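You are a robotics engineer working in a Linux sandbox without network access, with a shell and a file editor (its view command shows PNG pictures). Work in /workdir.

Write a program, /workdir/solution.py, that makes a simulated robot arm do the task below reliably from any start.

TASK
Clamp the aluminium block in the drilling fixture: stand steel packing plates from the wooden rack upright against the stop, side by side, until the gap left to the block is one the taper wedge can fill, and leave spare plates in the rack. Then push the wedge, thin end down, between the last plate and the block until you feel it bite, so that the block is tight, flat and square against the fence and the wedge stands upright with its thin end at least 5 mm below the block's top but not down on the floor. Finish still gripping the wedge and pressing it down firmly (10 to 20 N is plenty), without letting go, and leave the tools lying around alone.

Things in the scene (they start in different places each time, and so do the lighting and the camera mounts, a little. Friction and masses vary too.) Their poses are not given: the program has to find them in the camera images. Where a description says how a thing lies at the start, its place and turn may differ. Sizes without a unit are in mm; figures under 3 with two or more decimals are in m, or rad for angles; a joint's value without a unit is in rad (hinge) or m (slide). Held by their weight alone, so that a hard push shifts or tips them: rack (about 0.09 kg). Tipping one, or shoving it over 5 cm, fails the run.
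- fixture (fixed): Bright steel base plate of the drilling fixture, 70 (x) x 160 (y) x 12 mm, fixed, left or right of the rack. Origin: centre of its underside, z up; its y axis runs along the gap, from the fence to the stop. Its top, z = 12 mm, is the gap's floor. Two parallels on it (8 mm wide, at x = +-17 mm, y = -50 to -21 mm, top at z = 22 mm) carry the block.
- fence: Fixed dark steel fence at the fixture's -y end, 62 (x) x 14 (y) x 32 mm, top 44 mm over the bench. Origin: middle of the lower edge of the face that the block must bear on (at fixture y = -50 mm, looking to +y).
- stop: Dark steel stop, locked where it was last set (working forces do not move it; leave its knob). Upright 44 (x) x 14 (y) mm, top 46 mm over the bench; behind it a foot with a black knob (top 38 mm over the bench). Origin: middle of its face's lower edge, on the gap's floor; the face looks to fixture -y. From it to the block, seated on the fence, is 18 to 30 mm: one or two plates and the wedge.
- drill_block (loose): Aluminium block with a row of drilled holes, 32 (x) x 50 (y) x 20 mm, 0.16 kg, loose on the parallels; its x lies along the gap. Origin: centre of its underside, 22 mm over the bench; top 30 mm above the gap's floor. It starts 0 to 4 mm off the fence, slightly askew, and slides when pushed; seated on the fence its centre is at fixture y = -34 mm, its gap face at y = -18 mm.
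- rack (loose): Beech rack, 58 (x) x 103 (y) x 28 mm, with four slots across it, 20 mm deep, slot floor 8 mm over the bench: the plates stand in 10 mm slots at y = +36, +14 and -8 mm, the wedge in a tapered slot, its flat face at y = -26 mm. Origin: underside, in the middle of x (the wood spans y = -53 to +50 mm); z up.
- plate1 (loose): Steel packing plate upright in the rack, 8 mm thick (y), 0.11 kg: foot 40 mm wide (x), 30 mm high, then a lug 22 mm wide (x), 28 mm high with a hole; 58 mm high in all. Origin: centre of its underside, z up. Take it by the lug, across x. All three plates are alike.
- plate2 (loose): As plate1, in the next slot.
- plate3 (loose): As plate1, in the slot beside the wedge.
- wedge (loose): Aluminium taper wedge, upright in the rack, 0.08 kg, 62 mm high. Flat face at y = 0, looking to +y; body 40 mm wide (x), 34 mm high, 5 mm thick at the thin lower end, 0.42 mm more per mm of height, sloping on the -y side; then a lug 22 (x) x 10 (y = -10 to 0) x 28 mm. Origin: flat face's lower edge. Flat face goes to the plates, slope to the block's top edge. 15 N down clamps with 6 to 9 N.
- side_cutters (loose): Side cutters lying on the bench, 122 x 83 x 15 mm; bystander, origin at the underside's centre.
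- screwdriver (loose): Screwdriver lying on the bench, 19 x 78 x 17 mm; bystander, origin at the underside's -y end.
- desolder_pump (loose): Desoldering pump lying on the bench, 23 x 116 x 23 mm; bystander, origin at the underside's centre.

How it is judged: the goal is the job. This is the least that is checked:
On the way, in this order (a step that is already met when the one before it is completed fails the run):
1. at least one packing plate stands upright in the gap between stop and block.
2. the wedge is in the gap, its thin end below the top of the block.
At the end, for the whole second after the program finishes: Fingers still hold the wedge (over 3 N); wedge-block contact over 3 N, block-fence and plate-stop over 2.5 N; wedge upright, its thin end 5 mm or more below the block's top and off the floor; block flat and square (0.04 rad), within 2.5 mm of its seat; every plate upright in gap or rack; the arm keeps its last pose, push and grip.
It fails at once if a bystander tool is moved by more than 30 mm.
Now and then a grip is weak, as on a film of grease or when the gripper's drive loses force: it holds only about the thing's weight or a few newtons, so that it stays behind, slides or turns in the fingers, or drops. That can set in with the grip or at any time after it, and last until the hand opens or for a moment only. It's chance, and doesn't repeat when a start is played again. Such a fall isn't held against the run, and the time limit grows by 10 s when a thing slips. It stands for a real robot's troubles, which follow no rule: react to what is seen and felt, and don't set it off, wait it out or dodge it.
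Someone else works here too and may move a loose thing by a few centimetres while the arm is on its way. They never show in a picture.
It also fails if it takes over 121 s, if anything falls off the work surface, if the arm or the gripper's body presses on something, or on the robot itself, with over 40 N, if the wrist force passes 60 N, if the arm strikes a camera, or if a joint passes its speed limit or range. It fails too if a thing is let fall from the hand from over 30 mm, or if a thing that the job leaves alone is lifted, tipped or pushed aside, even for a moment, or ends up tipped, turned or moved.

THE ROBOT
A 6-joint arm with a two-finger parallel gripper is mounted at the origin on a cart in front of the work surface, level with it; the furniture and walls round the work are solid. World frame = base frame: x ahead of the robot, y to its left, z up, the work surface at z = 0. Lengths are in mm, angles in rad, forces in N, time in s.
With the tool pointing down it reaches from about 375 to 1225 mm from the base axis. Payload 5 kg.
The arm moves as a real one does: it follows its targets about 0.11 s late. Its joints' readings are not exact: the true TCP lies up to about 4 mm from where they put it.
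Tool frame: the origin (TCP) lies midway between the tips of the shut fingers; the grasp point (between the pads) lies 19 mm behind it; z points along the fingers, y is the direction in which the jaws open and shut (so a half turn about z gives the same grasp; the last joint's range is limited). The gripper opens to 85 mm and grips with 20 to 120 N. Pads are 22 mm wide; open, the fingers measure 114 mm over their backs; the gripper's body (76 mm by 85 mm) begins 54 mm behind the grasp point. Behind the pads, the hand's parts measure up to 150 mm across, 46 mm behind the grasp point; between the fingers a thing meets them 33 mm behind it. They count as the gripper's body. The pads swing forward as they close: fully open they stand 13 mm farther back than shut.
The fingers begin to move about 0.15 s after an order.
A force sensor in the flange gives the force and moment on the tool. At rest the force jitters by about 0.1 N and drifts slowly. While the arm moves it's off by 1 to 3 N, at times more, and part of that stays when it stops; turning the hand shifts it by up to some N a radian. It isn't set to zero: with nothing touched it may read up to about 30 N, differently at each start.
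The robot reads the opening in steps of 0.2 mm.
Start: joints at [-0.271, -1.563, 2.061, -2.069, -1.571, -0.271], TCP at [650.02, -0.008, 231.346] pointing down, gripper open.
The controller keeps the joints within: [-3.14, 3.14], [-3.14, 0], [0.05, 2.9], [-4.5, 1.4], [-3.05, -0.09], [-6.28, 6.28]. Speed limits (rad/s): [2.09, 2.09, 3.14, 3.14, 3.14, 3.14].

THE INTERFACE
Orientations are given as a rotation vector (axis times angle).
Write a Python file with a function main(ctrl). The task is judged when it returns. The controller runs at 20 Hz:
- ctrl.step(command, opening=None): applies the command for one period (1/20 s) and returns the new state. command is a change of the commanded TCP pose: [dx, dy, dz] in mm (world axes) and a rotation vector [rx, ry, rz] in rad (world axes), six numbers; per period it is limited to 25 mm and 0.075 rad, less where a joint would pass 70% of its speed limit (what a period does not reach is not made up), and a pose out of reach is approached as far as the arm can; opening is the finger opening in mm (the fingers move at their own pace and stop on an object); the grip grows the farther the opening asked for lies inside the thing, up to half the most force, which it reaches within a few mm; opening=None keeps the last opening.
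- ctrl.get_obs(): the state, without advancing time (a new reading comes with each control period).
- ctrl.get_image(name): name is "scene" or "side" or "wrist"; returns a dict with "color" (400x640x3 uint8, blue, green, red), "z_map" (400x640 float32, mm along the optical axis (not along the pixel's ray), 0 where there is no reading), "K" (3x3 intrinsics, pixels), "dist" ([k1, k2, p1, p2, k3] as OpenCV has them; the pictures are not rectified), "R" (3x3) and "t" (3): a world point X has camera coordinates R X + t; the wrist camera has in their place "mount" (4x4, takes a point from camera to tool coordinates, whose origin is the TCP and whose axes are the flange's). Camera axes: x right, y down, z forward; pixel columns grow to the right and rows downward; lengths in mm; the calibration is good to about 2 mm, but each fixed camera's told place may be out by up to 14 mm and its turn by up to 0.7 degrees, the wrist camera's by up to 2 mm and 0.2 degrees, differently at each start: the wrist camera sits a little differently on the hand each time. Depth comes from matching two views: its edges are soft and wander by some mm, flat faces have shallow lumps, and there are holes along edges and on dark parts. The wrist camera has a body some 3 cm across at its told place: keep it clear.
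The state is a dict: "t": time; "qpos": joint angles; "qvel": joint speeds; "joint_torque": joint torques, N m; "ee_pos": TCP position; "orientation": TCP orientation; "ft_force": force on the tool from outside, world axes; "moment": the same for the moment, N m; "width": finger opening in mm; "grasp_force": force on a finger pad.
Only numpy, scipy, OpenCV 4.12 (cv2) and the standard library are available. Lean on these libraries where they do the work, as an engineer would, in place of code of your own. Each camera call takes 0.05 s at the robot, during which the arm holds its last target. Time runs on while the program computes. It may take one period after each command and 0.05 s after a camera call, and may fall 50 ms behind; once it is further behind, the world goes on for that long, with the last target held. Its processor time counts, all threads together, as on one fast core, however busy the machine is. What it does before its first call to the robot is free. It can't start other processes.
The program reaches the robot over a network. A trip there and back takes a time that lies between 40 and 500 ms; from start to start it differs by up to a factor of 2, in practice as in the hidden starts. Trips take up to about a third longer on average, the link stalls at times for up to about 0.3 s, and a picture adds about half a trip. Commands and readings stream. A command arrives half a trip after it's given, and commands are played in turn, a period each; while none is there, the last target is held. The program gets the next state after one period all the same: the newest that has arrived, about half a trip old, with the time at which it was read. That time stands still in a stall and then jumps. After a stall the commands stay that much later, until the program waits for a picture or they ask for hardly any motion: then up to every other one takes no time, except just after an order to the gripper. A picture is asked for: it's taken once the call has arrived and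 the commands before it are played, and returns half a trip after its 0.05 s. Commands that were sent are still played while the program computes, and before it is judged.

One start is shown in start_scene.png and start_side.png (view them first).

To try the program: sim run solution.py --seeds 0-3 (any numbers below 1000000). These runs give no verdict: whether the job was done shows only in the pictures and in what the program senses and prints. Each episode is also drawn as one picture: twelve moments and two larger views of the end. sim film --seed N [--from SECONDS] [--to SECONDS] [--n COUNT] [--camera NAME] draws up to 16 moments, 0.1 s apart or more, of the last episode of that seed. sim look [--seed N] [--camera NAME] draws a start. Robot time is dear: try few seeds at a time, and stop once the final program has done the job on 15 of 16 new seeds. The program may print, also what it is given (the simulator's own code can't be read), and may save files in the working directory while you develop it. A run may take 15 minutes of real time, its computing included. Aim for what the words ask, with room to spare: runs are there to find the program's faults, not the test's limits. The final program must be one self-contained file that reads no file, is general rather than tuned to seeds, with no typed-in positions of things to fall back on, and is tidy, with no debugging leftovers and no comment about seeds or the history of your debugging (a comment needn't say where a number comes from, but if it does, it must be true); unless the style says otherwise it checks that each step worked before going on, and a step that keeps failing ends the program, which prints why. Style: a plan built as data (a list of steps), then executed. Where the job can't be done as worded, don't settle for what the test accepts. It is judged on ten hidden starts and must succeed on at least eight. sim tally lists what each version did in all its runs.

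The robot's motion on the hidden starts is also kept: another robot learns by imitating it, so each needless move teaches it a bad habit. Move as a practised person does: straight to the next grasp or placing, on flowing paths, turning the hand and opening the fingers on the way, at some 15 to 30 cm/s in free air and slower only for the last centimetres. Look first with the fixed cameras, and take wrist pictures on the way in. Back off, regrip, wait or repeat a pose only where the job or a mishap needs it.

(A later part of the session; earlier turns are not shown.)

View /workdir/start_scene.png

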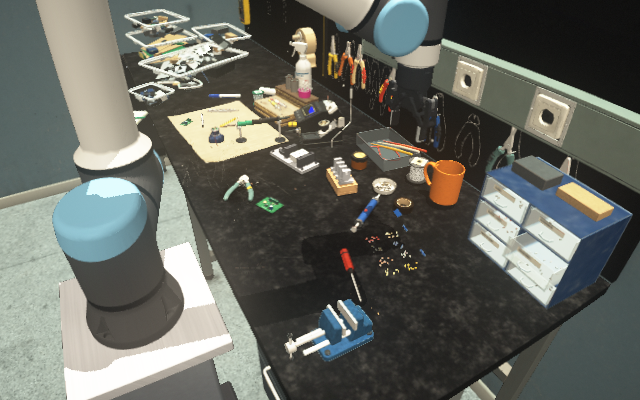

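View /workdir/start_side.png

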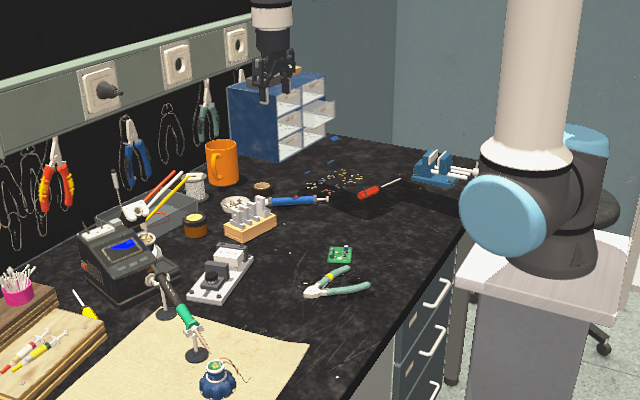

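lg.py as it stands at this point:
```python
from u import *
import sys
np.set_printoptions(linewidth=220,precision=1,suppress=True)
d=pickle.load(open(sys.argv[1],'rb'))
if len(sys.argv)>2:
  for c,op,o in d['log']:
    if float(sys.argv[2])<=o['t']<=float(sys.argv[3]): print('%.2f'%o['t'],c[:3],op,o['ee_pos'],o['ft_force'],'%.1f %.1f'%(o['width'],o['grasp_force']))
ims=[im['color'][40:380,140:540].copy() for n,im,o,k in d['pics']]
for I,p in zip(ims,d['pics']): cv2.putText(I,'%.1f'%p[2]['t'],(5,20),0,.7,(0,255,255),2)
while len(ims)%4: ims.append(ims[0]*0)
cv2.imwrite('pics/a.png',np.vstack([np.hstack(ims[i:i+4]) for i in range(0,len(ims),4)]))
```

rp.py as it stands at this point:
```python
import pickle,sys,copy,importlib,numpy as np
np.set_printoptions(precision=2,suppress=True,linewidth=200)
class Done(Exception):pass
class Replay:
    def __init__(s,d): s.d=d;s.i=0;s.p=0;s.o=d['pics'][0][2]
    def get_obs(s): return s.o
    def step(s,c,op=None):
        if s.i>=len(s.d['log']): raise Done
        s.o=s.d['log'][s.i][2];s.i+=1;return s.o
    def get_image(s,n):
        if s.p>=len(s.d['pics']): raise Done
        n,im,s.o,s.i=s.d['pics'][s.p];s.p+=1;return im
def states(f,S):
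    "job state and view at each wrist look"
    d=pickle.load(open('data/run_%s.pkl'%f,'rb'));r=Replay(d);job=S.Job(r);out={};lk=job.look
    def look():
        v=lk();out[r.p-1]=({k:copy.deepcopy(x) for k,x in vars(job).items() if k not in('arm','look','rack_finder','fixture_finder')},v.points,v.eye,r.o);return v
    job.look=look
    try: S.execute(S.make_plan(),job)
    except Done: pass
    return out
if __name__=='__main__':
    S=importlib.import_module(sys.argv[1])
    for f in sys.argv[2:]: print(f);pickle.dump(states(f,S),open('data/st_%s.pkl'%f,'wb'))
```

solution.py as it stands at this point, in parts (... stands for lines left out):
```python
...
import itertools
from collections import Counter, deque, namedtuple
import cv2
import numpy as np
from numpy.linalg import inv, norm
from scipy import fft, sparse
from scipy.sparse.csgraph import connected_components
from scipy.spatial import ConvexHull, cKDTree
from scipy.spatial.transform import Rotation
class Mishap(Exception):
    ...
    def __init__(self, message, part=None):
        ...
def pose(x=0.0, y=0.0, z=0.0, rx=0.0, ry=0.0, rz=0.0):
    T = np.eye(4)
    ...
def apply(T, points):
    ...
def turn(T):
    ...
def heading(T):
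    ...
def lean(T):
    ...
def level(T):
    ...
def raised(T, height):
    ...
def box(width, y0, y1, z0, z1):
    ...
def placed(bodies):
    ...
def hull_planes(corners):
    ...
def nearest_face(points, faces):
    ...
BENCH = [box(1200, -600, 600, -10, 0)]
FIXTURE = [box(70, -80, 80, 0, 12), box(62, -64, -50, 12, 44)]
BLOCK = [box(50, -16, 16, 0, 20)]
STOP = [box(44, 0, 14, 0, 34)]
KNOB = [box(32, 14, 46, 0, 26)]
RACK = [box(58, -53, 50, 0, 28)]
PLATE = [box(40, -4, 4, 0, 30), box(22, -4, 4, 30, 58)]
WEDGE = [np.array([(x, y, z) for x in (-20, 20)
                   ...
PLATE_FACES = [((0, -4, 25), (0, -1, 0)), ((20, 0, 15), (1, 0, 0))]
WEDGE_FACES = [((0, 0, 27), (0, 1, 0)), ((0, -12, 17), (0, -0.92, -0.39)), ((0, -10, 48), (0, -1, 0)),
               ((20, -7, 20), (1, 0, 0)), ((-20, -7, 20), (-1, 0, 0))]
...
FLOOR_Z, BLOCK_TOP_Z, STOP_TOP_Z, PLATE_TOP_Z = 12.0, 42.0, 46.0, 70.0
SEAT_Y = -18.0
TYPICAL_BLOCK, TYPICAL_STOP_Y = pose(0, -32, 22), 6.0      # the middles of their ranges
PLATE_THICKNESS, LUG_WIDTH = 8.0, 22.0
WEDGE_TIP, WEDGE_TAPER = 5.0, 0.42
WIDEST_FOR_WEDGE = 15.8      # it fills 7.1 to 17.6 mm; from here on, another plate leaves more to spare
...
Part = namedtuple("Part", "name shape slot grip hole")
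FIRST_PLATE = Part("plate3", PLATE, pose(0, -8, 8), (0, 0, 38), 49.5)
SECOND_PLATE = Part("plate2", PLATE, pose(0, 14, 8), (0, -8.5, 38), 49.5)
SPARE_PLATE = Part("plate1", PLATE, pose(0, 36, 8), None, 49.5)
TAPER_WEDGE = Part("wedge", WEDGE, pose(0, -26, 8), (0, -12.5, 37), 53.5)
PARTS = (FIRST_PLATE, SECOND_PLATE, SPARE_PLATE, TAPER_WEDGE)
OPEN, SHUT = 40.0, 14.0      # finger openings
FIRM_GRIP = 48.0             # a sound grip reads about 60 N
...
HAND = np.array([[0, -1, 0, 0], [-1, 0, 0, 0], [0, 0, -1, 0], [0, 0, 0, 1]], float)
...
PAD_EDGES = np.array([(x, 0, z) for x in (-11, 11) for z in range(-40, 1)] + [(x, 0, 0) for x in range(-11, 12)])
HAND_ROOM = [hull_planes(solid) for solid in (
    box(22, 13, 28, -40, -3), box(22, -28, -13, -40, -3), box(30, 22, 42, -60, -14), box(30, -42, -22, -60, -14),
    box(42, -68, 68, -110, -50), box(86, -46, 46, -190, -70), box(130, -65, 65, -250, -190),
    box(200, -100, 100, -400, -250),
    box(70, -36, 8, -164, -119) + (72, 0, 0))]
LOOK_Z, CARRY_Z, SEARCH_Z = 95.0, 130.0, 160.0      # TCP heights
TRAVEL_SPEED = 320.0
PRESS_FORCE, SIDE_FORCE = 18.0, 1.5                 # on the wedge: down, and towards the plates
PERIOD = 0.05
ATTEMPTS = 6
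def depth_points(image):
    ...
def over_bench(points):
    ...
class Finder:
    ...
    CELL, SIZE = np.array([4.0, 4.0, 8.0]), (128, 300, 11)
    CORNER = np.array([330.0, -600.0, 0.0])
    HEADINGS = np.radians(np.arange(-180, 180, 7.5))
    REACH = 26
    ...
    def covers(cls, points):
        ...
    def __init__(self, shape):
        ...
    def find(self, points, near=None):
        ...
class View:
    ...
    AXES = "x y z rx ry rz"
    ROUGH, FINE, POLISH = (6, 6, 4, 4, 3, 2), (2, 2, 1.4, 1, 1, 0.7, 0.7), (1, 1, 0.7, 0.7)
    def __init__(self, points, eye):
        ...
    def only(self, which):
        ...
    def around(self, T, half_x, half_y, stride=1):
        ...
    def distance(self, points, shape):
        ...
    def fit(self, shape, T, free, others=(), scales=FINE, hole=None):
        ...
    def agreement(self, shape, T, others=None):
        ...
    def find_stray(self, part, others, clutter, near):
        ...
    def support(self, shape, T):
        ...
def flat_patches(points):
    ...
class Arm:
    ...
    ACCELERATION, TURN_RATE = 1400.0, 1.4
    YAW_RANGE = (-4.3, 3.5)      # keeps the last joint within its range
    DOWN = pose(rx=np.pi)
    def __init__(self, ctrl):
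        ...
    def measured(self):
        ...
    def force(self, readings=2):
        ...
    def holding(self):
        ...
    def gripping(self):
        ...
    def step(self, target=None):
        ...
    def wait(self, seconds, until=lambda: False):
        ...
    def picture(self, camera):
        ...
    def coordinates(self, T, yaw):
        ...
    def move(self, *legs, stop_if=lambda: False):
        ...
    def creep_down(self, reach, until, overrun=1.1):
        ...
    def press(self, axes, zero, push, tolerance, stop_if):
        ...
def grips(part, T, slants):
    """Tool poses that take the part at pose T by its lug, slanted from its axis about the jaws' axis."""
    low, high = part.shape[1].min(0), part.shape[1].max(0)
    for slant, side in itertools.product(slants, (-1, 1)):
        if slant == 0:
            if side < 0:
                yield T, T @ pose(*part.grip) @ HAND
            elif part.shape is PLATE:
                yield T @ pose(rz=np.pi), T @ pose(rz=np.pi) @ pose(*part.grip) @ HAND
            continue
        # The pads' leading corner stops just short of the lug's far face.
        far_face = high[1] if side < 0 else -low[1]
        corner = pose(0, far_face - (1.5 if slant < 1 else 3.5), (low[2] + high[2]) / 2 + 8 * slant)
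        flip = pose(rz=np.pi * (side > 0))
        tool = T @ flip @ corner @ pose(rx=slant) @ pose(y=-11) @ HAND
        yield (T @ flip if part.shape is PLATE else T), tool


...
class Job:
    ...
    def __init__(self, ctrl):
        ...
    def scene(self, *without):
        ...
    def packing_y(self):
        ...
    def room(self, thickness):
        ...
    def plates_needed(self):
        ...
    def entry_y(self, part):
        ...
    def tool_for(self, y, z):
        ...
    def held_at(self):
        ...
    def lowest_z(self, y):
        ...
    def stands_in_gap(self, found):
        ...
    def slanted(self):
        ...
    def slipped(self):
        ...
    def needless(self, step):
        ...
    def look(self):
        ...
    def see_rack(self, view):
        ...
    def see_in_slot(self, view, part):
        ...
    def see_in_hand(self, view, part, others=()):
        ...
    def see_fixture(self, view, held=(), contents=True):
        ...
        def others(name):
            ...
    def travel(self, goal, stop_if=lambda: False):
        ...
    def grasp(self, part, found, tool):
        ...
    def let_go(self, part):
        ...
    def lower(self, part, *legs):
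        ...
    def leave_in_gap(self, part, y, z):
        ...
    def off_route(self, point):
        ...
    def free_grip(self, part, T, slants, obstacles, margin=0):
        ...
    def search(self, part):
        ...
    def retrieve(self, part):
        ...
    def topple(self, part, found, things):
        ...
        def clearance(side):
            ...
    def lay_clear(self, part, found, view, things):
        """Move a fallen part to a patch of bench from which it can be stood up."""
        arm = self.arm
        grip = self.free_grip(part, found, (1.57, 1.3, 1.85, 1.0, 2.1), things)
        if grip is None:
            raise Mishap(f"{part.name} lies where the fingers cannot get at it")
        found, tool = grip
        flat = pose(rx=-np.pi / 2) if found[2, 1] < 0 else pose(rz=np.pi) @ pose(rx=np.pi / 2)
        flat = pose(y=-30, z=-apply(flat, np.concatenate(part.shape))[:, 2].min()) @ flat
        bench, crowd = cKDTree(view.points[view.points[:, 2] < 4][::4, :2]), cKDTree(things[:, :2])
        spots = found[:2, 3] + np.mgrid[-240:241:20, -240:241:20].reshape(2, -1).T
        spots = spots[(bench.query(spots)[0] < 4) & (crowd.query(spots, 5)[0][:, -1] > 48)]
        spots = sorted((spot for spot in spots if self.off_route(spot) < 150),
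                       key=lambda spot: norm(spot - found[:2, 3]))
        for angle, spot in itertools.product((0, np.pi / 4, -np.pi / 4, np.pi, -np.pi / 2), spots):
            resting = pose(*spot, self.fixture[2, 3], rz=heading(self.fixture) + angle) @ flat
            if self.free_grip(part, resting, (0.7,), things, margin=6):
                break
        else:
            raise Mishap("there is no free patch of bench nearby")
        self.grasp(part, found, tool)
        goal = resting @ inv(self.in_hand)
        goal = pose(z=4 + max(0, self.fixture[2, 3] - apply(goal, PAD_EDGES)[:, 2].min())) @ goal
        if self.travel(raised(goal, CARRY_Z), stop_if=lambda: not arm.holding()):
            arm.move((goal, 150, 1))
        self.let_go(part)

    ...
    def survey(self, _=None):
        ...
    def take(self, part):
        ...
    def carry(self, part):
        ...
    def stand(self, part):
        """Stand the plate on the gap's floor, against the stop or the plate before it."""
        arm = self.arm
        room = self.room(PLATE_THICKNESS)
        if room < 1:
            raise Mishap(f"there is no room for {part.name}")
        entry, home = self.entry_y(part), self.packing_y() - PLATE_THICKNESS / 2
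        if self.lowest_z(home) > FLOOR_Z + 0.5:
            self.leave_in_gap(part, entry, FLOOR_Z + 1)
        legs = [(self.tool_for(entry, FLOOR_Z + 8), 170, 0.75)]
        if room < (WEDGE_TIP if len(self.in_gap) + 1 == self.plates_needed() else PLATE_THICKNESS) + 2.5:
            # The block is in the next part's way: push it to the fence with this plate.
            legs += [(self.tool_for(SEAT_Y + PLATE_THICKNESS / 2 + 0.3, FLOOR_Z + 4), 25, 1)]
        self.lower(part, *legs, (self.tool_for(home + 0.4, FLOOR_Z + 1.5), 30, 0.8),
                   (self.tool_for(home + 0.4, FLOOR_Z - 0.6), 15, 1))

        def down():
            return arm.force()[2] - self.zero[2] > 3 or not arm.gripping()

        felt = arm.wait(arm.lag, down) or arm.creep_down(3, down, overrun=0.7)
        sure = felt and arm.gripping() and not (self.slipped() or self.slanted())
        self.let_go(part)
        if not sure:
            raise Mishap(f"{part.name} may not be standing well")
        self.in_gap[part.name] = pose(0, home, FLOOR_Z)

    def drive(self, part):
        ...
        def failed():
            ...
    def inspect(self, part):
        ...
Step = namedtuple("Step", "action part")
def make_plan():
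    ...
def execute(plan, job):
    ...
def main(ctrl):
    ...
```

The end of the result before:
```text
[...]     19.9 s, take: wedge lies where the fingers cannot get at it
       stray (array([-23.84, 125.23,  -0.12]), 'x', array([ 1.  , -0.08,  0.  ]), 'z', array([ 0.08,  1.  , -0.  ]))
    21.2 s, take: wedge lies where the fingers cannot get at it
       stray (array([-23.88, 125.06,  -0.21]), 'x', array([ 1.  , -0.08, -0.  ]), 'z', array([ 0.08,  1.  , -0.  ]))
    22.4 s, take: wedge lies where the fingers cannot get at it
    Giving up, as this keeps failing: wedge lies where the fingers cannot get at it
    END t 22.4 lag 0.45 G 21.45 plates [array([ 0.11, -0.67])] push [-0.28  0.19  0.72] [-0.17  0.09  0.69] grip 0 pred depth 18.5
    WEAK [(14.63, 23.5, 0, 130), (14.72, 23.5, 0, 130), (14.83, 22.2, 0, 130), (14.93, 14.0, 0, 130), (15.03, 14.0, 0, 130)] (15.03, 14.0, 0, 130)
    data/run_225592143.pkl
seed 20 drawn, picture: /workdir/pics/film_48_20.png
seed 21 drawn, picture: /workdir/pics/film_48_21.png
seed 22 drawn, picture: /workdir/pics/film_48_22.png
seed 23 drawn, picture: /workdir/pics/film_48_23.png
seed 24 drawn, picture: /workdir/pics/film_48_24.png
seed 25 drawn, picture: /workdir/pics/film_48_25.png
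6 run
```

```bash
cd /workdir; python3 lg.py data/run_225575223.pkl 48.8 51.1 | awk 'NR%2==0'; cp solution.py sol_v3.py; OMP_NUM_THREADS=1 python3 rp.py sol_v3 225533899 225548217 225592143 >/dev/null; python3 - <<'E'
import pickle,cv2,numpy as np
r=[]
for f,ks in(('225533899',(-1,)),('225548217',(-6,-1)),('225592143',(-1,))):
    d=pickle.load(open('data/run_%s.pkl'%f,'rb'))
    for k in ks: r.append(d['pics'][k][1]['color'])
cv2.imwrite('pics/b.png',np.vstack([np.hstack(r[i:i+2]) for i in range(0,4,2)]))
st=pickle.load(open('data/st_225548217.pkl','rb'))
for k,(j,P,e,o) in st.items(): print(k,j['block'][:3,3],j['block'][1,0])
E
```

View /workdir/pics/b.png

```text
48.86 [ 0.   0.1 -6.3] 40.0 [585.6  73.3 160. ] [-8.3  5.7 -1.2] 40.0 0.0
48.93 [ 0.   0.1 -4.6] 40.0 [585.6  73.3 160. ] [-8.4  5.6 -1.4] 40.0 0.0
49.06 [-0.   0.  -2.1] 40.0 [585.6  73.3 160. ] [-8.2  5.7 -1.3] 40.0 0.0
49.15 [-0.  0. -4.] 40.0 [585.6  73.3 160. ] [-8.3  5.7 -1.1] 40.0 0.0
49.26 [-0.   0.  -5.6] 40.0 [585.8  73.4 157.1] [-7.8  6.1  1.1] 40.0 0.0
49.35 [-0.   0.  -6.4] 40.0 [585.9  73.6 148.2] [-8.2  5.8 -0. ] 40.0 0.0
49.46 [-0.   0.  -6.3] 40.0 [585.6  73.8 138.4] [-7.3  5.4 -1.4] 40.0 0.0
49.56 [-0.   0.  -5.1] 40.0 [585.7  73.8 132.6] [-8.   5.9  0.2] 40.0 0.0
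49.66 [-0.   0.  -3.4] 40.0 [585.8  73.8 124.9] [-8.   6.2  0.5] 40.0 0.0
49.73 [-0.   0.  -1.4] 40.0 [585.7  73.8 117.1] [-8.4  6.7  0.6] 40.0 0.0
49.86 [-0.   0.  -0.1] 40.0 [585.6  73.8 101.8] [-8.2  4.8 -0.1] 40.0 0.0
49.95 [0. 0. 0.] 14.0 [585.4  73.8  90.4] [-9.5  6.2 -1.6] 40.0 0.0
50.04 [0. 0. 0.] 14.0 [585.2  73.8  80.6] [-7.4  6.  -0.4] 40.0 0.0
50.14 [0. 0. 0.] 14.0 [585.1  73.8  73. ] [-7.9  6.2 -1.4] 40.0 0.0
50.24 [0. 0. 0.] 14.0 [585.   73.8  68.9] [-8.3  6.3 -0.9] 40.0 0.0
50.36 [0. 0. 0.] 14.0 [585.1  73.8  67.7] [-8.5  6.7 -0.4] 40.0 0.0
50.45 [0. 0. 0.] 14.0 [585.1  73.8  67.6] [-8.4  6.6 -0.5] 39.5 0.0
50.55 [0. 0. 0.] 14.0 [585.2  73.8  67.6] [-8.5  6.7 -0.4] 25.5 0.0
50.65 [ 0.1 -0.1  0.4] 14.0 [585.2  73.8  67.6] [-8.8  6.9  0.3] 20.6 60.2
50.76 [ 0.1 -0.1  0.4] 14.0 [585.2  73.8  67.6] [-8.9  6.9  0.7] 20.6 60.3
50.86 [0. 0. 0.] 40.0 [585.2  73.8  67.6] [-8.3  6.6 -0.5] 21.8 7.8
50.96 [0. 0. 0.] 40.0 [585.2  73.8  67.6] [-8.1  6.7 -0.6] 22.0 5.0
51.05 [0. 0. 0.] 40.0 [585.2  73.8  67.6] [-8.1  6.8 -0.9] 22.0 4.9
1 [  0. -32.  22.] 0.0
2 [  0. -32.  22.] 0.0
3 [ -0.49027075 -31.79931882  22.        ] 0.0011314794464829699
4 [ -0.49027075 -31.79931882  22.        ] 0.0011314794464829699
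5 [ -0.71726174 -31.9629051   22.        ] -0.001837724892464274
6 [ -0.71726174 -31.9629051   22.        ] -0.001837724892464274
7 [ -0.71726174 -31.9629051   22.        ] -0.001837724892464274
8 [-1.84029246e-02 -3.16432268e+01  2.20000000e+01] 0.012286531585983246
9 [-1.84029246e-02 -3.16432268e+01  2.20000000e+01] 0.012286531585983246
10 [-1.84029246e-02 -3.16432268e+01  2.20000000e+01] 0.012286531585983246
11 [-1.84029246e-02 -3.16432268e+01  2.20000000e+01] 0.012286531585983246
12 [-1.84029246e-02 -3.16432268e+01  2.20000000e+01] 0.012286531585983246
```

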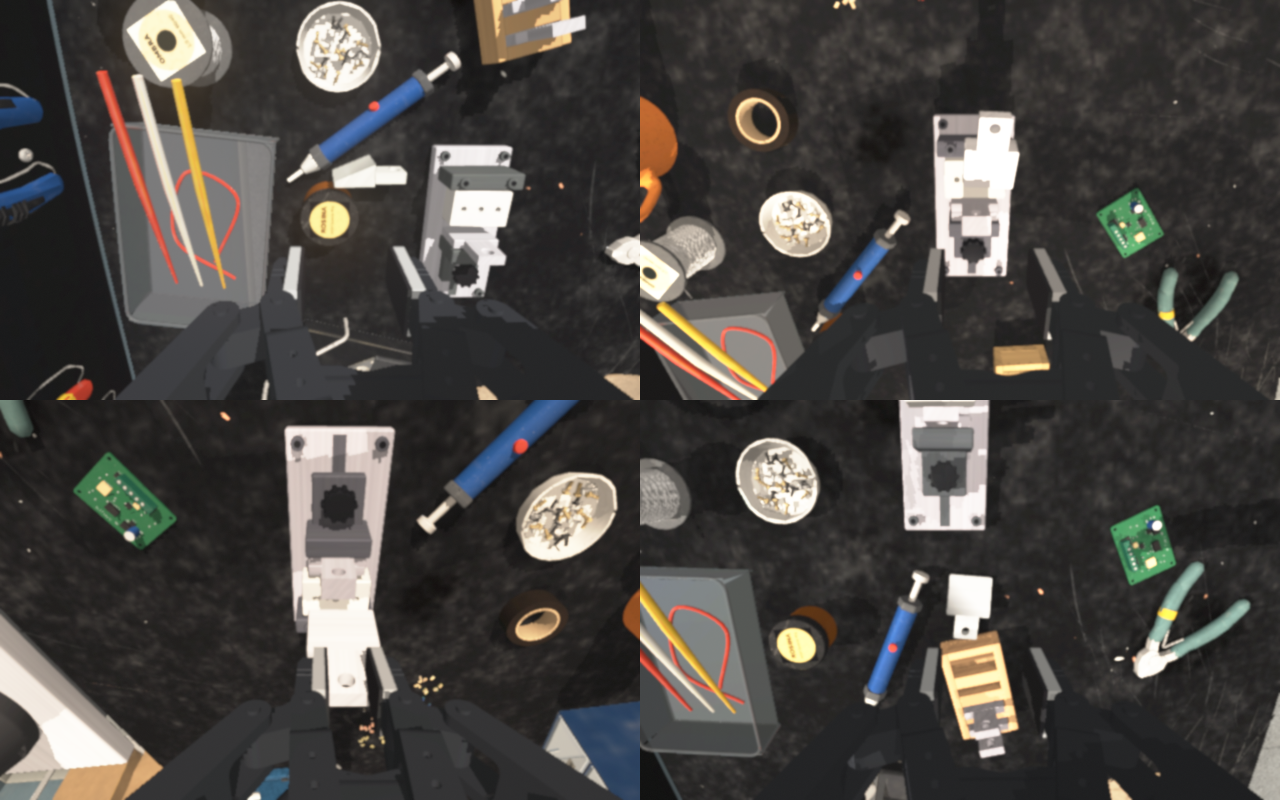

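```bash
cd /workdir; python3 - <<'E'
s=open('solution.py').read()
def rep(a,b):
    global s
    assert s.count(a)==1,a
    s=s.replace(a,b)
rep("(1.57, 1.3, 1.85, 1.0, 2.1)","(np.pi / 2, 1.3, 1.0)")
rep("/ 2 + 8 * slant)","/ 2 + 8 * min(slant, 1.25))")
rep('''        if room < (WEDGE_TIP if len(self.in_gap) + 1 == self.plates_needed() else PLATE_THICKNESS) + 2.5:
            # The block is in the next part's way: push it to the fence with this plate.
''','''        next_part = WEDGE_TIP if len(self.in_gap) + 1 == self.plates_needed() else PLATE_THICKNESS
        block_in_the_way = room < next_part + 2.5
        if block_in_the_way:      # push it to the fence with this plate
''')
rep('''FLOOR_Z - 0.6), 15, 1))
''','''FLOOR_Z - 0.6), 15, 1))
        if block_in_the_way:
            self.block = pose(self.block[0, 3], SEAT_Y - 16, self.block[2, 3])
''')
open('solution.py','w').write(s)
E
sed -n '75,125p;325,1010p' solution.py
```

```text
def nearest_face(points, faces):
    """Signed distance and normal to a union of convex solids given by their face planes."""
    distance, normal = np.full(len(points), np.inf), np.zeros((len(points), 3))
    for planes in faces:
        to_planes = points @ planes[:, :3].T + planes[:, 3]
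        face = to_planes.argmax(1)
        d = to_planes[np.arange(len(points)), face]
        nearer = d < distance
        distance[nearer], normal[nearer] = d[nearer], planes[face[nearer], :3]
    return distance, normal


# -------------------------------------------------------------- the things

# A shape is a list of convex solids, each given by its corners.
BENCH = [box(1200, -600, 600, -10, 0)]
FIXTURE = [box(70, -80, 80, 0, 12), box(62, -64, -50, 12, 44)]
BLOCK = [box(50, -16, 16, 0, 20)]
STOP = [box(44, 0, 14, 0, 34)]
KNOB = [box(32, 14, 46, 0, 26)]
RACK = [box(58, -53, 50, 0, 28)]
PLATE = [box(40, -4, 4, 0, 30), box(22, -4, 4, 30, 58)]
WEDGE = [np.array([(x, y, z) for x in (-20, 20)
                   for y, z in ((0, 0), (-5, 0), (0, 34), (-19.3, 34))], float),
         box(22, -10, 0, 34, 62)]

# The broad faces by which a fallen part is recognised, as (middle, normal).
PLATE_FACES = [((0, -4, 25), (0, -1, 0)), ((20, 0, 15), (1, 0, 0))]
WEDGE_FACES = [((0, 0, 27), (0, 1, 0)), ((0, -12, 17), (0, -0.92, -0.39)), ((0, -10, 48), (0, -1, 0)),
               ((20, -7, 20), (1, 0, 0)), ((-20, -7, 20), (-1, 0, 0))]

# In the fixture's frame.
FLOOR_Z, BLOCK_TOP_Z, STOP_TOP_Z, PLATE_TOP_Z = 12.0, 42.0, 46.0, 70.0
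SEAT_Y = -18.0
TYPICAL_BLOCK, TYPICAL_STOP_Y = pose(0, -32, 22), 6.0      # the middles of their ranges

PLATE_THICKNESS, LUG_WIDTH = 8.0, 22.0
WEDGE_TIP, WEDGE_TAPER = 5.0, 0.42
WIDEST_FOR_WEDGE = 15.8      # it fills 7.1 to 17.6 mm; from here on, another plate leaves more to spare

# slot: pose in the rack; grip: where the TCP goes, in the part's frame; hole: height of the lug's hole.
# A part that goes beside a plate is gripped off centre, so that the pads clear that plate's lug.
Part = namedtuple("Part", "name shape slot grip hole")
FIRST_PLATE = Part("plate3", PLATE, pose(0, -8, 8), (0, 0, 38), 49.5)
SECOND_PLATE = Part("plate2", PLATE, pose(0, 14, 8), (0, -8.5, 38), 49.5)
SPARE_PLATE = Part("plate1", PLATE, pose(0, 36, 8), None, 49.5)
TAPER_WEDGE = Part("wedge", WEDGE, pose(0, -26, 8), (0, -12.5, 37), 53.5)
PARTS = (FIRST_PLATE, SECOND_PLATE, SPARE_PLATE, TAPER_WEDGE)

OPEN, SHUT = 40.0, 14.0      # finger openings
FIRM_GRIP = 48.0             # a sound grip reads about 60 N
        length, width, depth = np.ptp(patch @ axes.T, axis=0)
        if 15 < length < 80 and width < 60 and depth < 18:
            yield patch, axes[2]


# ------------------------------------------------------------------ motion

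class Arm:
    """The controller, with the commanded pose kept track of, smooth moves and force control."""
    ACCELERATION, TURN_RATE = 1400.0, 1.4
    YAW_RANGE = (-4.3, 3.5)      # keeps the last joint within its range
    DOWN = pose(rx=np.pi)

    def __init__(self, ctrl):
        self.ctrl = ctrl
        self.state = ctrl.get_obs()
        self.target = self.measured()
        self.yaw = heading(self.target)
        self.opening = None
        self.trail = deque([self.target[:3, 3]], maxlen=30)      # commanded positions, newest first
        self.forces = deque([self.state["ft_force"]], maxlen=5)
        self.lag = 0.5      # seconds from a command to the reading that shows its effect

    def measured(self):
        return pose(*self.state["ee_pos"], *self.state["orientation"])

    def force(self, readings=2):
        return np.mean(list(self.forces)[-readings:], axis=0)

    def holding(self):
        return self.opening == SHUT and SHUT + 2 < self.state["width"] < LUG_WIDTH + 4

    def gripping(self):
        return self.holding() and self.state["grasp_force"] > FIRM_GRIP

    def step(self, target=None):
        target = self.target if target is None else target
        command = np.r_[target[:3, 3] - self.target[:3, 3], turn(target @ inv(self.target))]
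        before, self.state = self.state, self.ctrl.step(command, self.opening)
        self.target = target
        self.trail.appendleft(target[:3, 3])
        self.forces.append(self.state["ft_force"])
        if norm(self.state["ee_pos"] - before["ee_pos"]) > 2:
            lag = PERIOD * (1 + norm(np.array(self.trail) - self.state["ee_pos"], axis=1).argmin())
            self.lag += 0.2 * (max(lag, 0.3) - self.lag)

    def wait(self, seconds, until=lambda: False):
        for _ in range(round(seconds / PERIOD)):
            if until():
                return True
            self.step()
        return until()

    def picture(self, camera):
        image = self.ctrl.get_image(camera)
        self.state = self.ctrl.get_obs()
        self.forces.extend([self.state["ft_force"]] * 2)
        return image

    def coordinates(self, T, yaw):
        """Position, yaw, pitch and roll of a tool pose, with the yaw that is best reached from `yaw`."""
        angles = Rotation.from_matrix((T @ self.DOWN)[:3, :3]).as_euler("ZYX")
        swing = (angles[0] - yaw + np.pi) % (2 * np.pi) - np.pi
        if abs(swing) > 1 and not self.YAW_RANGE[0] < yaw + swing < self.YAW_RANGE[1]:
            swing -= 2 * np.pi * np.sign(yaw + swing)
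        return np.r_[T[:3, 3], yaw + swing, angles[1:]]

    def move(self, *legs, stop_if=lambda: False):
        """Run through legs (pose, top speed, share of the leg after which the next one sets in).

        The legs are overlapping minimum-jerk strokes. Returns False if `stop_if` cut the move short.
        """
        start = last = self.coordinates(self.target, self.yaw)
        strokes, begin, end = [], 0.0, 0.0
        for goal, speed, handover in legs:
            change = self.coordinates(goal, last[3]) - last
            duration = max(1.875 * norm(change[:3]) / speed, 1.875 * norm(change[3:]) / self.TURN_RATE,
                           np.sqrt(5.8 * norm(change[:3]) / self.ACCELERATION), 0.15)
            strokes.append((begin, duration, change))
            last, end, begin = last + change, max(end, begin + duration), begin + handover * duration
        begins, durations, changes = map(np.array, zip(*strokes))
        clock, pace = 0.0, 1.0
        while clock < end and pace > 0:
            if pace < 1 or stop_if():
                pace -= 0.25
            clock += PERIOD * pace
            u = np.clip((clock - begins) / durations, 0, 1)
            now = start + (u ** 3 * (10 - 15 * u + 6 * u * u)) @ changes
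            self.yaw = now[3]
            self.step(pose(*now[:3], *Rotation.from_euler("ZYX", now[3:]).as_rotvec()) @ self.DOWN)
        return pace == 1

    def creep_down(self, reach, until, overrun=1.1):
        """Sink so slowly that the arm is only `overrun` mm farther on when `until` is felt."""
        stride = overrun * PERIOD / self.lag
        for _ in range(round(reach / stride)):
            if until():
                return True
            self.step(pose(z=-stride) @ self.target)
        return self.wait(self.lag, until)

    def press(self, axes, zero, push, tolerance, stop_if):
        """Give way or advance until the tool steadily exerts the force `push`, along the columns of `axes`."""
        steady = 0.0
        for _ in range(round(10 / PERIOD)):
            if stop_if():
                return False
            error = push - (zero - self.force()) @ axes
            steady = steady + PERIOD if (abs(error) < tolerance).all() else 0.0
            if steady > self.lag:
                return True
            stiffness = np.array([45, 22, 22 if error[2] < 0 else 50])      # N/mm, with a margin for the lag
            error -= np.clip(error, -0.3 * tolerance, 0.3 * tolerance)
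            self.step(pose(*axes @ (error / stiffness * PERIOD / self.lag)) @ self.target)
        return False


def grips(part, T, slants):
    """Tool poses that take the part at pose T by its lug, slanted from its axis about the jaws' axis."""
    low, high = part.shape[1].min(0), part.shape[1].max(0)
    for slant, side in itertools.product(slants, (-1, 1)):
        if slant == 0:
            if side < 0:
                yield T, T @ pose(*part.grip) @ HAND
            elif part.shape is PLATE:
                yield T @ pose(rz=np.pi), T @ pose(rz=np.pi) @ pose(*part.grip) @ HAND
            continue
        # The pads' leading corner stops just short of the lug's far face.
        far_face = high[1] if side < 0 else -low[1]
        corner = pose(0, far_face - (1.5 if slant < 1 else 3.5), (low[2] + high[2]) / 2 + 8 * min(slant, 1.25))
        flip = pose(rz=np.pi * (side > 0))
        tool = T @ flip @ corner @ pose(rx=slant) @ pose(y=-11) @ HAND
        yield (T @ flip if part.shape is PLATE else T), tool


# ----------------------------------------------------------------- the job

class Job:
    """What is known of the scene, and the steps that the plan is made of."""

    def __init__(self, ctrl):
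        self.rack_finder = Finder(RACK + placed((part.shape, part.slot) for part in PARTS))
        self.fixture_finder = Finder(FIXTURE + placed([(BLOCK, TYPICAL_BLOCK),
                                                       (STOP, pose(0, TYPICAL_STOP_Y, FLOOR_Z))]))
        self.arm = Arm(ctrl)
        self.camera_shift = None
        self.rack = self.fixture = None      # world poses
        self.surroundings = None             # points on the tall things beyond the work
        self.clutter = None                  # points on the other things on the bench, as surveyed
        self.fixture_as_surveyed = None
        self.fixture_measured = False
        self.block, self.stop_y = TYPICAL_BLOCK, TYPICAL_STOP_Y
        self.in_rack = {part.name: (part.shape, part.slot) for part in PARTS}
        self.in_gap = {}           # plates standing in place: poses in the fixture's frame
        self.in_hand = None        # pose of the held part in the tool frame
        self.seen_width = None     # the fingers' opening when that pose was seen
        self.lost_at = {}          # where parts were last had
        self.wedge_in_gap = False
        self.zero = None           # force reading with nothing touched

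    # What is known

    def scene(self, *without):
        """The known things as (shape, world pose)."""
        stop = pose(0, self.stop_y, FLOOR_Z)
        on_fixture = {"fixture": (FIXTURE + BENCH, pose()), "block": (BLOCK, self.block), "stop": (STOP, stop),
                      **{name: (PLATE, T) for name, T in self.in_gap.items()}}
        on_rack = {"rack": (RACK, pose()), **self.in_rack}
        return [(shape, base @ T) for base, things in ((self.fixture, on_fixture), (self.rack, on_rack))
                for name, (shape, T) in things.items() if name not in without]

    def packing_y(self):
        """The face in the gap that the next part goes against."""
        if not self.in_gap:
            return self.stop_y
        return apply(list(self.in_gap.values())[-1], [0, -PLATE_THICKNESS / 2, 25])[1]

    def room(self, thickness):
        """What a part of this thickness leaves free of the gap, with the block as it lies."""
        return self.packing_y() - apply(self.block, [[-20, 16, 0], [20, 16, 0]])[:, 1].max() - thickness

    def plates_needed(self):
        return 1 if self.stop_y - SEAT_Y - PLATE_THICKNESS <= WIDEST_FOR_WEDGE else 2

    def entry_y(self, part):
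        """Where the part's origin goes down into the gap, clear of both sides."""
        if part is TAPER_WEDGE:
            return self.packing_y() - min(self.room(WEDGE_TIP) / 2, 2.0)
        return self.packing_y() - PLATE_THICKNESS / 2 - min(self.room(PLATE_THICKNESS) / 2, 3.0)

    def tool_for(self, y, z):
        """The tool pose that holds the part upright at this place in the gap."""
        return self.fixture @ pose(0, y, z) @ inv(self.in_hand)

    def held_at(self):
        """The held part's commanded position in the fixture's frame."""
        return (inv(self.fixture) @ self.arm.target @ self.in_hand)[:3, 3]

    def lowest_z(self, y):
        """How low the held part can go at this place before the pads would land on something."""
        _, pad_y, pad_z = apply(pose(y=y) @ inv(self.in_hand), PAD_EDGES).T
        tops = np.where(pad_y > self.packing_y() - 0.3, PLATE_TOP_Z if self.in_gap else STOP_TOP_Z, BLOCK_TOP_Z)
        return (tops + 2 - pad_z).max()

    def stands_in_gap(self, found):
        T = inv(self.fixture) @ found
        return (abs(T[0, 3]) < 7 and SEAT_Y < T[1, 3] < self.packing_y() + 2 and T[2, 3] < BLOCK_TOP_Z - 2
                and abs(heading(T)) < 0.2 and lean(T) < 0.15)

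    def slanted(self):
        return self.in_hand[2, 2] > -np.cos(0.3)

    def slipped(self):
        """The opening changes when the grip weakens, recovers, or meets the lug at another place."""
        return abs(self.arm.state["width"] - self.seen_width) > 0.3

    def needless(self, step):
        if step.part is SECOND_PLATE and self.plates_needed() < 2:
            return True
        if step.part is not None and step.part.name in self.in_gap:
            return True
        if step.action is Job.take:
            return self.arm.holding()
        return step.action is Job.carry and self.wedge_in_gap

    # Looking

    def look(self):
        """A wrist view in world coordinates, without the hand."""
        arm = self.arm
        for _ in range(ATTEMPTS):
            arm.wait(0.2)
            self.seen_width = arm.state["width"]
            image = arm.picture("wrist")
            if norm(arm.state["qvel"]) < 0.03 and not (arm.holding() and self.slipped()):
                break
        tool = arm.measured()
        if norm(tool[:3, 3] - arm.target[:3, 3]) > 2 or norm(turn(tool @ inv(arm.target))) > 0.01:
            arm.target = tool      # the controller cut a command short
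        mount, valid = np.asarray(image["mount"]), image["z_map"] > 0
        points, eye = apply(mount, depth_points(image)), mount[:3, 3]
        half = arm.state["width"] / 2
        if self.camera_shift is None:      # the pads show how far the camera sits off its told place
            on_pads = valid & (abs(points[..., 2] + 20) < 12) & (abs(points[..., 1]) < half + 6.5)
            pads = [box(22, half, half + 7, -60, 0), box(22, -half - 7, -half, -60, 0)]
            self.camera_shift = View(points[on_pads], eye).fit(pads, pose(), "x y")[:3, 3]
        points, eye = points - self.camera_shift, eye - self.camera_shift
        x, y, z = np.moveaxis(points, -1, 0)
        fingers = (abs(y) > half - 0.5) & (abs(x) < 22) & (abs(y) < 80) & (z < 2)
        hand = valid & (fingers | (z < -35) & (abs(x) < 50))
        valid &= cv2.dilate(hand.astype(np.uint8), np.ones((5, 5), np.uint8)) == 0
        return View(apply(tool, points[valid]), apply(tool, eye))

    def see_rack(self, view):
        guess, _ = self.rack_finder.find(view.points[::3], near=self.rack)
        view = view.around(guess, 55, 80, 5)
        rack = view.fit(RACK + BENCH + placed(self.in_rack.values()), guess, "x y z rz",
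< truncated lines 309-444 >
...rom the way between rack and fixture."""
        route = np.linspace(self.rack[:2, 3], self.fixture[:2, 3], 20)
        return norm(route - point[:2], axis=1).min()

    def free_grip(self, part, T, slants, obstacles, margin=0):
        """The first of the grips that the arm can reach without touching anything: (part pose, tool pose)."""
        for frame, tool in grips(part, T, slants):
            body, wrist = apply(tool, [[0, 0, -170], [0, 0, -280]])
            if tool[2, 2] > -np.cos(0.92) or norm(wrist[:2]) < 390 + margin:
                continue
            # Clear plastic does not show in depth, so a low hand keeps to where the job has room.
            if body[2] < 150 and self.off_route(body) > 130 - margin:
                continue
            points = apply(inv(tool), obstacles)
            points = points[(abs(points[:, :2]) < 120).all(1) & (points[:, 2] < 10)]
            way_in = np.concatenate([points + (0, 0, back) for back in (0, 15, 40)])
            if (nearest_face(way_in, HAND_ROOM)[0] < margin).sum() < 4:
                return frame, tool
        return None

    def search(self, part):
        """Look for a part where it was last had, then over fixture and rack: (its pose, the view)."""
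        gap, rack, last = self.fixture[:3, 3], self.rack[:3, 3], self.lost_at[part.name]
        first = [gap, last] if not self.fixture_measured else [last, gap]
        tried = []
        for spot in first + [(gap + rack) / 2, rack]:
            if any(norm((spot - other)[:2]) < 50 for other in tried):
                continue
            tried.append(spot)
            self.travel(pose(*spot[:2], SEARCH_Z, rz=heading(self.fixture)) @ HAND)
            view = self.look()
            over_fixture = norm((spot - gap)[:2]) < 130
            if over_fixture:
                self.see_fixture(view, contents=not self.fixture_measured)
            if norm((spot - rack)[:2]) < 60:
                self.see_rack(view)
            knob = (KNOB, self.fixture @ pose(0, self.stop_y, FLOOR_Z))
            clutter = cKDTree(self.clutter + (self.fixture - self.fixture_as_surveyed)[:3, 3])
            found = view.around(pose(*spot[:2]), 220, 200).find_stray(part, self.scene() + [knob], clutter, last)
            if found is not None:
                self.lost_at[part.name] = found[:3, 3]
                if part.shape is PLATE and found[:3, 0] @ self.fixture[:3, 0] < 0:
                    found = found @ pose(rz=np.pi)      # a plate's two faces are alike
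                if over_fixture and not self.stands_in_gap(found):
                    self.see_fixture(view, [(part.shape, found)])
                return found, view
        raise Mishap(f"{part.name} is nowhere to be seen")

    def retrieve(self, part):
        """Pick up a part that is not in its slot, slanting the hand as far as it takes to stand it up later."""
        found, view = self.search(part)
        T = inv(self.fixture) @ found
        if self.stands_in_gap(found):
            if part is TAPER_WEDGE:
                self.grasp(part, found, found @ pose(*part.grip) @ HAND)
                self.wedge_in_gap = True
                return
            if lean(T) < 0.04 and self.packing_y() - T[1, 3] < PLATE_THICKNESS / 2 + 1.5:
                self.in_gap[part.name] = T
                return
        things = view.points[view.points[:, 2] > 6][::2]
        things = things[view.distance(things, placed([(part.shape, found)]))[0] > 2]
        things = np.r_[things[cKDTree(things).query(things, 5)[0][:, -1] < 4], self.surroundings]
        grip = self.free_grip(part, found, (0, 0.3, 0.5, 0.7, 0.8), things)
        if grip:
            self.grasp(part, *grip)
        elif abs(found[2, 0]) > 0.7:
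            self.topple(part, found, things)
            raise Mishap(f"{part.name} stood on its edge and was pushed over")
        else:
            self.lay_clear(part, found, view, things)
            raise Mishap(f"{part.name} was laid where the hand has room")

    def topple(self, part, found, things):
        """Push a part that stands on its edge onto its face, towards the side with more room."""
        foot = apply(found, part.shape[0])
        middle, top = foot.mean(0), foot[:, 2].max()
        crowd = cKDTree(things[things[:, 2] > top - 14, :2])

        def clearance(side):
            line = middle[:2] + np.outer([-28, -14, 14, 28], side * found[:2, 1])
            return min(crowd.query(line)[0].min(), 30)

        side = max((1, -1), key=clearance)
        if clearance(side) < 14:
            raise Mishap(f"{part.name} lies where the fingers cannot get at it")
        way = side * found[:2, 1] / norm(found[:2, 1])
        along = np.arctan(-way[0] / way[1])
        start, end = (pose(*middle[:2] + reach * way, top - 8, rz=along) @ HAND for reach in (-28, 10))
        self.arm.opening = 2.0
        self.arm.move((raised(start, self.arm.target[2, 3]), TRAVEL_SPEED, 0.8), (start, 150, 1), (end, 70, 1))

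    def lay_clear(self, part, found, view, things):
        """Move a fallen part to a patch of bench from which it can be stood up."""
        arm = self.arm
        grip = self.free_grip(part, found, (np.pi / 2, 1.3, 1.0), things)
        if grip is None:
            raise Mishap(f"{part.name} lies where the fingers cannot get at it")
        found, tool = grip
        flat = pose(rx=-np.pi / 2) if found[2, 1] < 0 else pose(rz=np.pi) @ pose(rx=np.pi / 2)
        flat = pose(y=-30, z=-apply(flat, np.concatenate(part.shape))[:, 2].min()) @ flat
        bench, crowd = cKDTree(view.points[view.points[:, 2] < 4][::4, :2]), cKDTree(things[:, :2])
        spots = found[:2, 3] + np.mgrid[-240:241:20, -240:241:20].reshape(2, -1).T
        spots = spots[(bench.query(spots)[0] < 4) & (crowd.query(spots, 5)[0][:, -1] > 48)]
        spots = sorted((spot for spot in spots if self.off_route(spot) < 150),
                       key=lambda spot: norm(spot - found[:2, 3]))
        for angle, spot in itertools.product((0, np.pi / 4, -np.pi / 4, np.pi, -np.pi / 2), spots):
            resting = pose(*spot, self.fixture[2, 3], rz=heading(self.fixture) + angle) @ flat
            if self.free_grip(part, resting, (0.7,), things, margin=6):
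                break
        else:
            raise Mishap("there is no free patch of bench nearby")
        self.grasp(part, found, tool)
        goal = resting @ inv(self.in_hand)
        goal = pose(z=4 + max(0, self.fixture[2, 3] - apply(goal, PAD_EDGES)[:, 2].min())) @ goal
        if self.travel(raised(goal, CARRY_Z), stop_if=lambda: not arm.holding()):
            arm.move((goal, 150, 1))
        self.let_go(part)

    # The steps

    def survey(self, _=None):
        """Find rack and fixture roughly with a fixed camera."""
        for camera in ("side", "scene"):
            image = self.arm.picture(camera)
            points = (depth_points(image)[image["z_map"] > 0] - image["t"]) @ np.asarray(image["R"])
            if self.surroundings is None:
                away = points - self.arm.target[:3, 3]
                beyond_arm = (away[:, 0] > 0) & (norm(away[:, :2], axis=1) > 130) & (norm(away, axis=1) < 800)
                self.surroundings = points[beyond_arm & (points[:, 2] > 60)][::3]
            points = over_bench(points)
            (rack, rack_score), (fixture, fixture_score) = (
                finder.find(points) for finder in (self.rack_finder, self.fixture_finder))
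            if rack_score > 260 and (self.fixture_measured or fixture_score > 200):
                self.rack = rack
                if not self.fixture_measured:
                    self.fixture = self.fixture_as_surveyed = fixture
                    on_rack, on_fixture = (
                        (abs(apply(inv(T), points)[:, :2]) < half).all(1)
                        for T, half in ((rack, (45, 70)), (fixture, (50, 95))))
                    self.clutter = points[(points[:, 2] > 10) & ~on_rack & ~on_fixture]
                return
        raise Mishap("rack and fixture are not to be seen")

    def take(self, part):
        """Grip the part by its lug."""
        self.arm.opening = OPEN
        self.wedge_in_gap = False
        if part.name in self.in_rack:
            for _ in range(2):      # a second look if the rack has been moved
                hover = raised(level(self.rack) @ part.slot @ pose(*part.grip) @ HAND, LOOK_Z)
                self.travel(hover)
                view, before = self.look(), self.rack
                self.see_rack(view)
                if norm((self.rack - before)[:2, 3]) < 28:
                    break
            found = self.see_in_slot(view, part)
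            if found is not None:
                self.grasp(part, found, found @ pose(*part.grip) @ HAND)
                return
            del self.in_rack[part.name]
            self.lost_at[part.name] = apply(self.rack, part.slot[:3, 3])
        self.retrieve(part)

    def carry(self, part):
        """Bring the part over the gap and see how it and the fixture stand."""
        arm = self.arm
        start = arm.target[:2, 3]
        hover = level(self.fixture) @ pose(y=self.entry_y(part)) @ inv(self.in_hand)
        kept = self.travel(raised(hover, CARRY_Z), stop_if=lambda: not arm.holding())
        view = self.look() if kept else None
        if norm(arm.state["ee_pos"][:2] - start) > 40 or arm.holding():
            self.in_rack.pop(part.name, None)
        if not arm.holding():
            self.lost_at[part.name] = arm.measured()[:3, 3]
            raise Mishap(f"{part.name} slipped out of the fingers")
        held = self.see_in_hand(view.only(view.points[:, 2] > PLATE_TOP_Z + 3), part)
        self.see_fixture(view, [(part.shape, held)], contents=not (self.slanted() and self.fixture_measured))

    def stand(self, part):
        """Stand the plate on the gap's floor, against the stop or the plate before it."""
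        arm = self.arm
        room = self.room(PLATE_THICKNESS)
        if room < 1:
            raise Mishap(f"there is no room for {part.name}")
        entry, home = self.entry_y(part), self.packing_y() - PLATE_THICKNESS / 2
        if self.lowest_z(home) > FLOOR_Z + 0.5:
            self.leave_in_gap(part, entry, FLOOR_Z + 1)
        legs = [(self.tool_for(entry, FLOOR_Z + 8), 170, 0.75)]
        next_part = WEDGE_TIP if len(self.in_gap) + 1 == self.plates_needed() else PLATE_THICKNESS
        block_in_the_way = room < next_part + 2.5
        if block_in_the_way:      # push it to the fence with this plate
            legs += [(self.tool_for(SEAT_Y + PLATE_THICKNESS / 2 + 0.3, FLOOR_Z + 4), 25, 1)]
        self.lower(part, *legs, (self.tool_for(home + 0.4, FLOOR_Z + 1.5), 30, 0.8),
                   (self.tool_for(home + 0.4, FLOOR_Z - 0.6), 15, 1))
        if block_in_the_way:
            self.block = pose(self.block[0, 3], SEAT_Y - 16, self.block[2, 3])

        def down():
            return arm.force()[2] - self.zero[2] > 3 or not arm.gripping()

        felt = arm.wait(arm.lag, down) or arm.creep_down(3, down, overrun=0.7)
        sure = felt and arm.gripping() and not (self.slipped() or self.slanted())
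        self.let_go(part)
        if not sure:
            raise Mishap(f"{part.name} may not be standing well")
        self.in_gap[part.name] = pose(0, home, FLOOR_Z)

    def drive(self, part):
        """Push the wedge down along the last plate until it bites, and keep pressing."""
        arm = self.arm
        home = self.packing_y()
        bite = BLOCK_TOP_Z - (home - SEAT_Y - WEDGE_TIP) / WEDGE_TAPER
        if self.wedge_in_gap:
            arm.move((self.tool_for(home, max(self.held_at()[2], bite) + 1), 30, 1))
        elif self.room(WEDGE_TIP) < 0.6:
            raise Mishap("there is no room for the wedge")
        elif self.slanted() or not arm.gripping() or self.lowest_z(home) > bite - 1:
            self.leave_in_gap(part, home - 0.6, bite + 3)
        else:
            self.lower(part, (self.tool_for(self.entry_y(part), BLOCK_TOP_Z), 150, 0.7),
                       (self.tool_for(home + 0.2, bite), 45, 1))
        self.wedge_in_gap = True
        deepest = max(bite - 8, FLOOR_Z - 1)

        def failed():
            return not arm.gripping() or self.held_at()[2] < deepest

        arm.creep_down(12, lambda: arm.force()[2] - self.zero[2] > 3 or failed(), overrun=1.4)
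        arm.wait(arm.lag, failed)
        if not arm.press(self.fixture[:3, :3], self.zero, np.array([0, SIDE_FORCE, -PRESS_FORCE]),
                         np.array([6, 1.5, 1.7]), failed):
            self.let_go(part)
            raise Mishap("the wedge did not bite, or the grip on it gave way")

    def inspect(self, part):
        """See that the wedge stands upright, as deep as only a seated block allows, and is still pressed."""
        arm = self.arm
        view = self.look()
        arm.step()
        pressing = arm.force()[2] - self.zero[2]
        if not arm.gripping() or pressing < 12:
            self.let_go(part)
            raise Mishap("the grip on the wedge gave way")
        wedge = inv(self.fixture) @ self.see_in_hand(view, part, self.scene())
        depth = BLOCK_TOP_Z - wedge[2, 3]
        # A block that lies askew or off the fence stops the wedge short of this line.
        off_seat = apply(wedge, [0, -WEDGE_TIP - WEDGE_TAPER * depth, depth])[1] - SEAT_Y
        report = f"wedge {depth:.1f} mm deep, pressed with {pressing:.1f} N, block {off_seat:+.1f} mm from its seat"
        if not (5 < depth < BLOCK_TOP_Z - FLOOR_Z - 0.5 and lean(wedge) < 0.08 and off_seat < 0.8):
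            self.wedge_in_gap = False
            raise Mishap(f"not clamped as it should be: {report}")
        print(f"Clamped with {len(self.in_gap)} plate(s): {report}")


# ---------------------------------------------------------------- the plan

Step = namedtuple("Step", "action part")


def make_plan():
    """The second plate's steps are passed over if the gap turns out to need only one."""
    plan = [Step(Job.survey, None)]
    for plate in (FIRST_PLATE, SECOND_PLATE):
        plan += [Step(action, plate) for action in (Job.take, Job.carry, Job.stand)]
    return plan + [Step(action, TAPER_WEDGE) for action in (Job.take, Job.carry, Job.drive, Job.inspect)]


def execute(plan, job):
    """After a mishap, go back to the first step for that part; what is still done is passed over."""
    index, mishaps = 0, Counter()
    while index < len(plan):
        step = plan[index]
        try:
            if not job.needless(step):
                step.action(job, step.part)
            index += 1
        except Mishap as mishap:
            print(f"{job.arm.state['t']:.1f} s, {step.action.__name__}: {mishap}")
            index = next(i for i, other in enumerate(plan) if other.part is (mishap.part or step.part))
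            mishaps[index] += 1
            if mishaps[index] >= ATTEMPTS:
                print(f"Giving up, as this keeps failing: {mishap}")
                return


def main(ctrl):
    execute(make_plan(), Job(ctrl))
```

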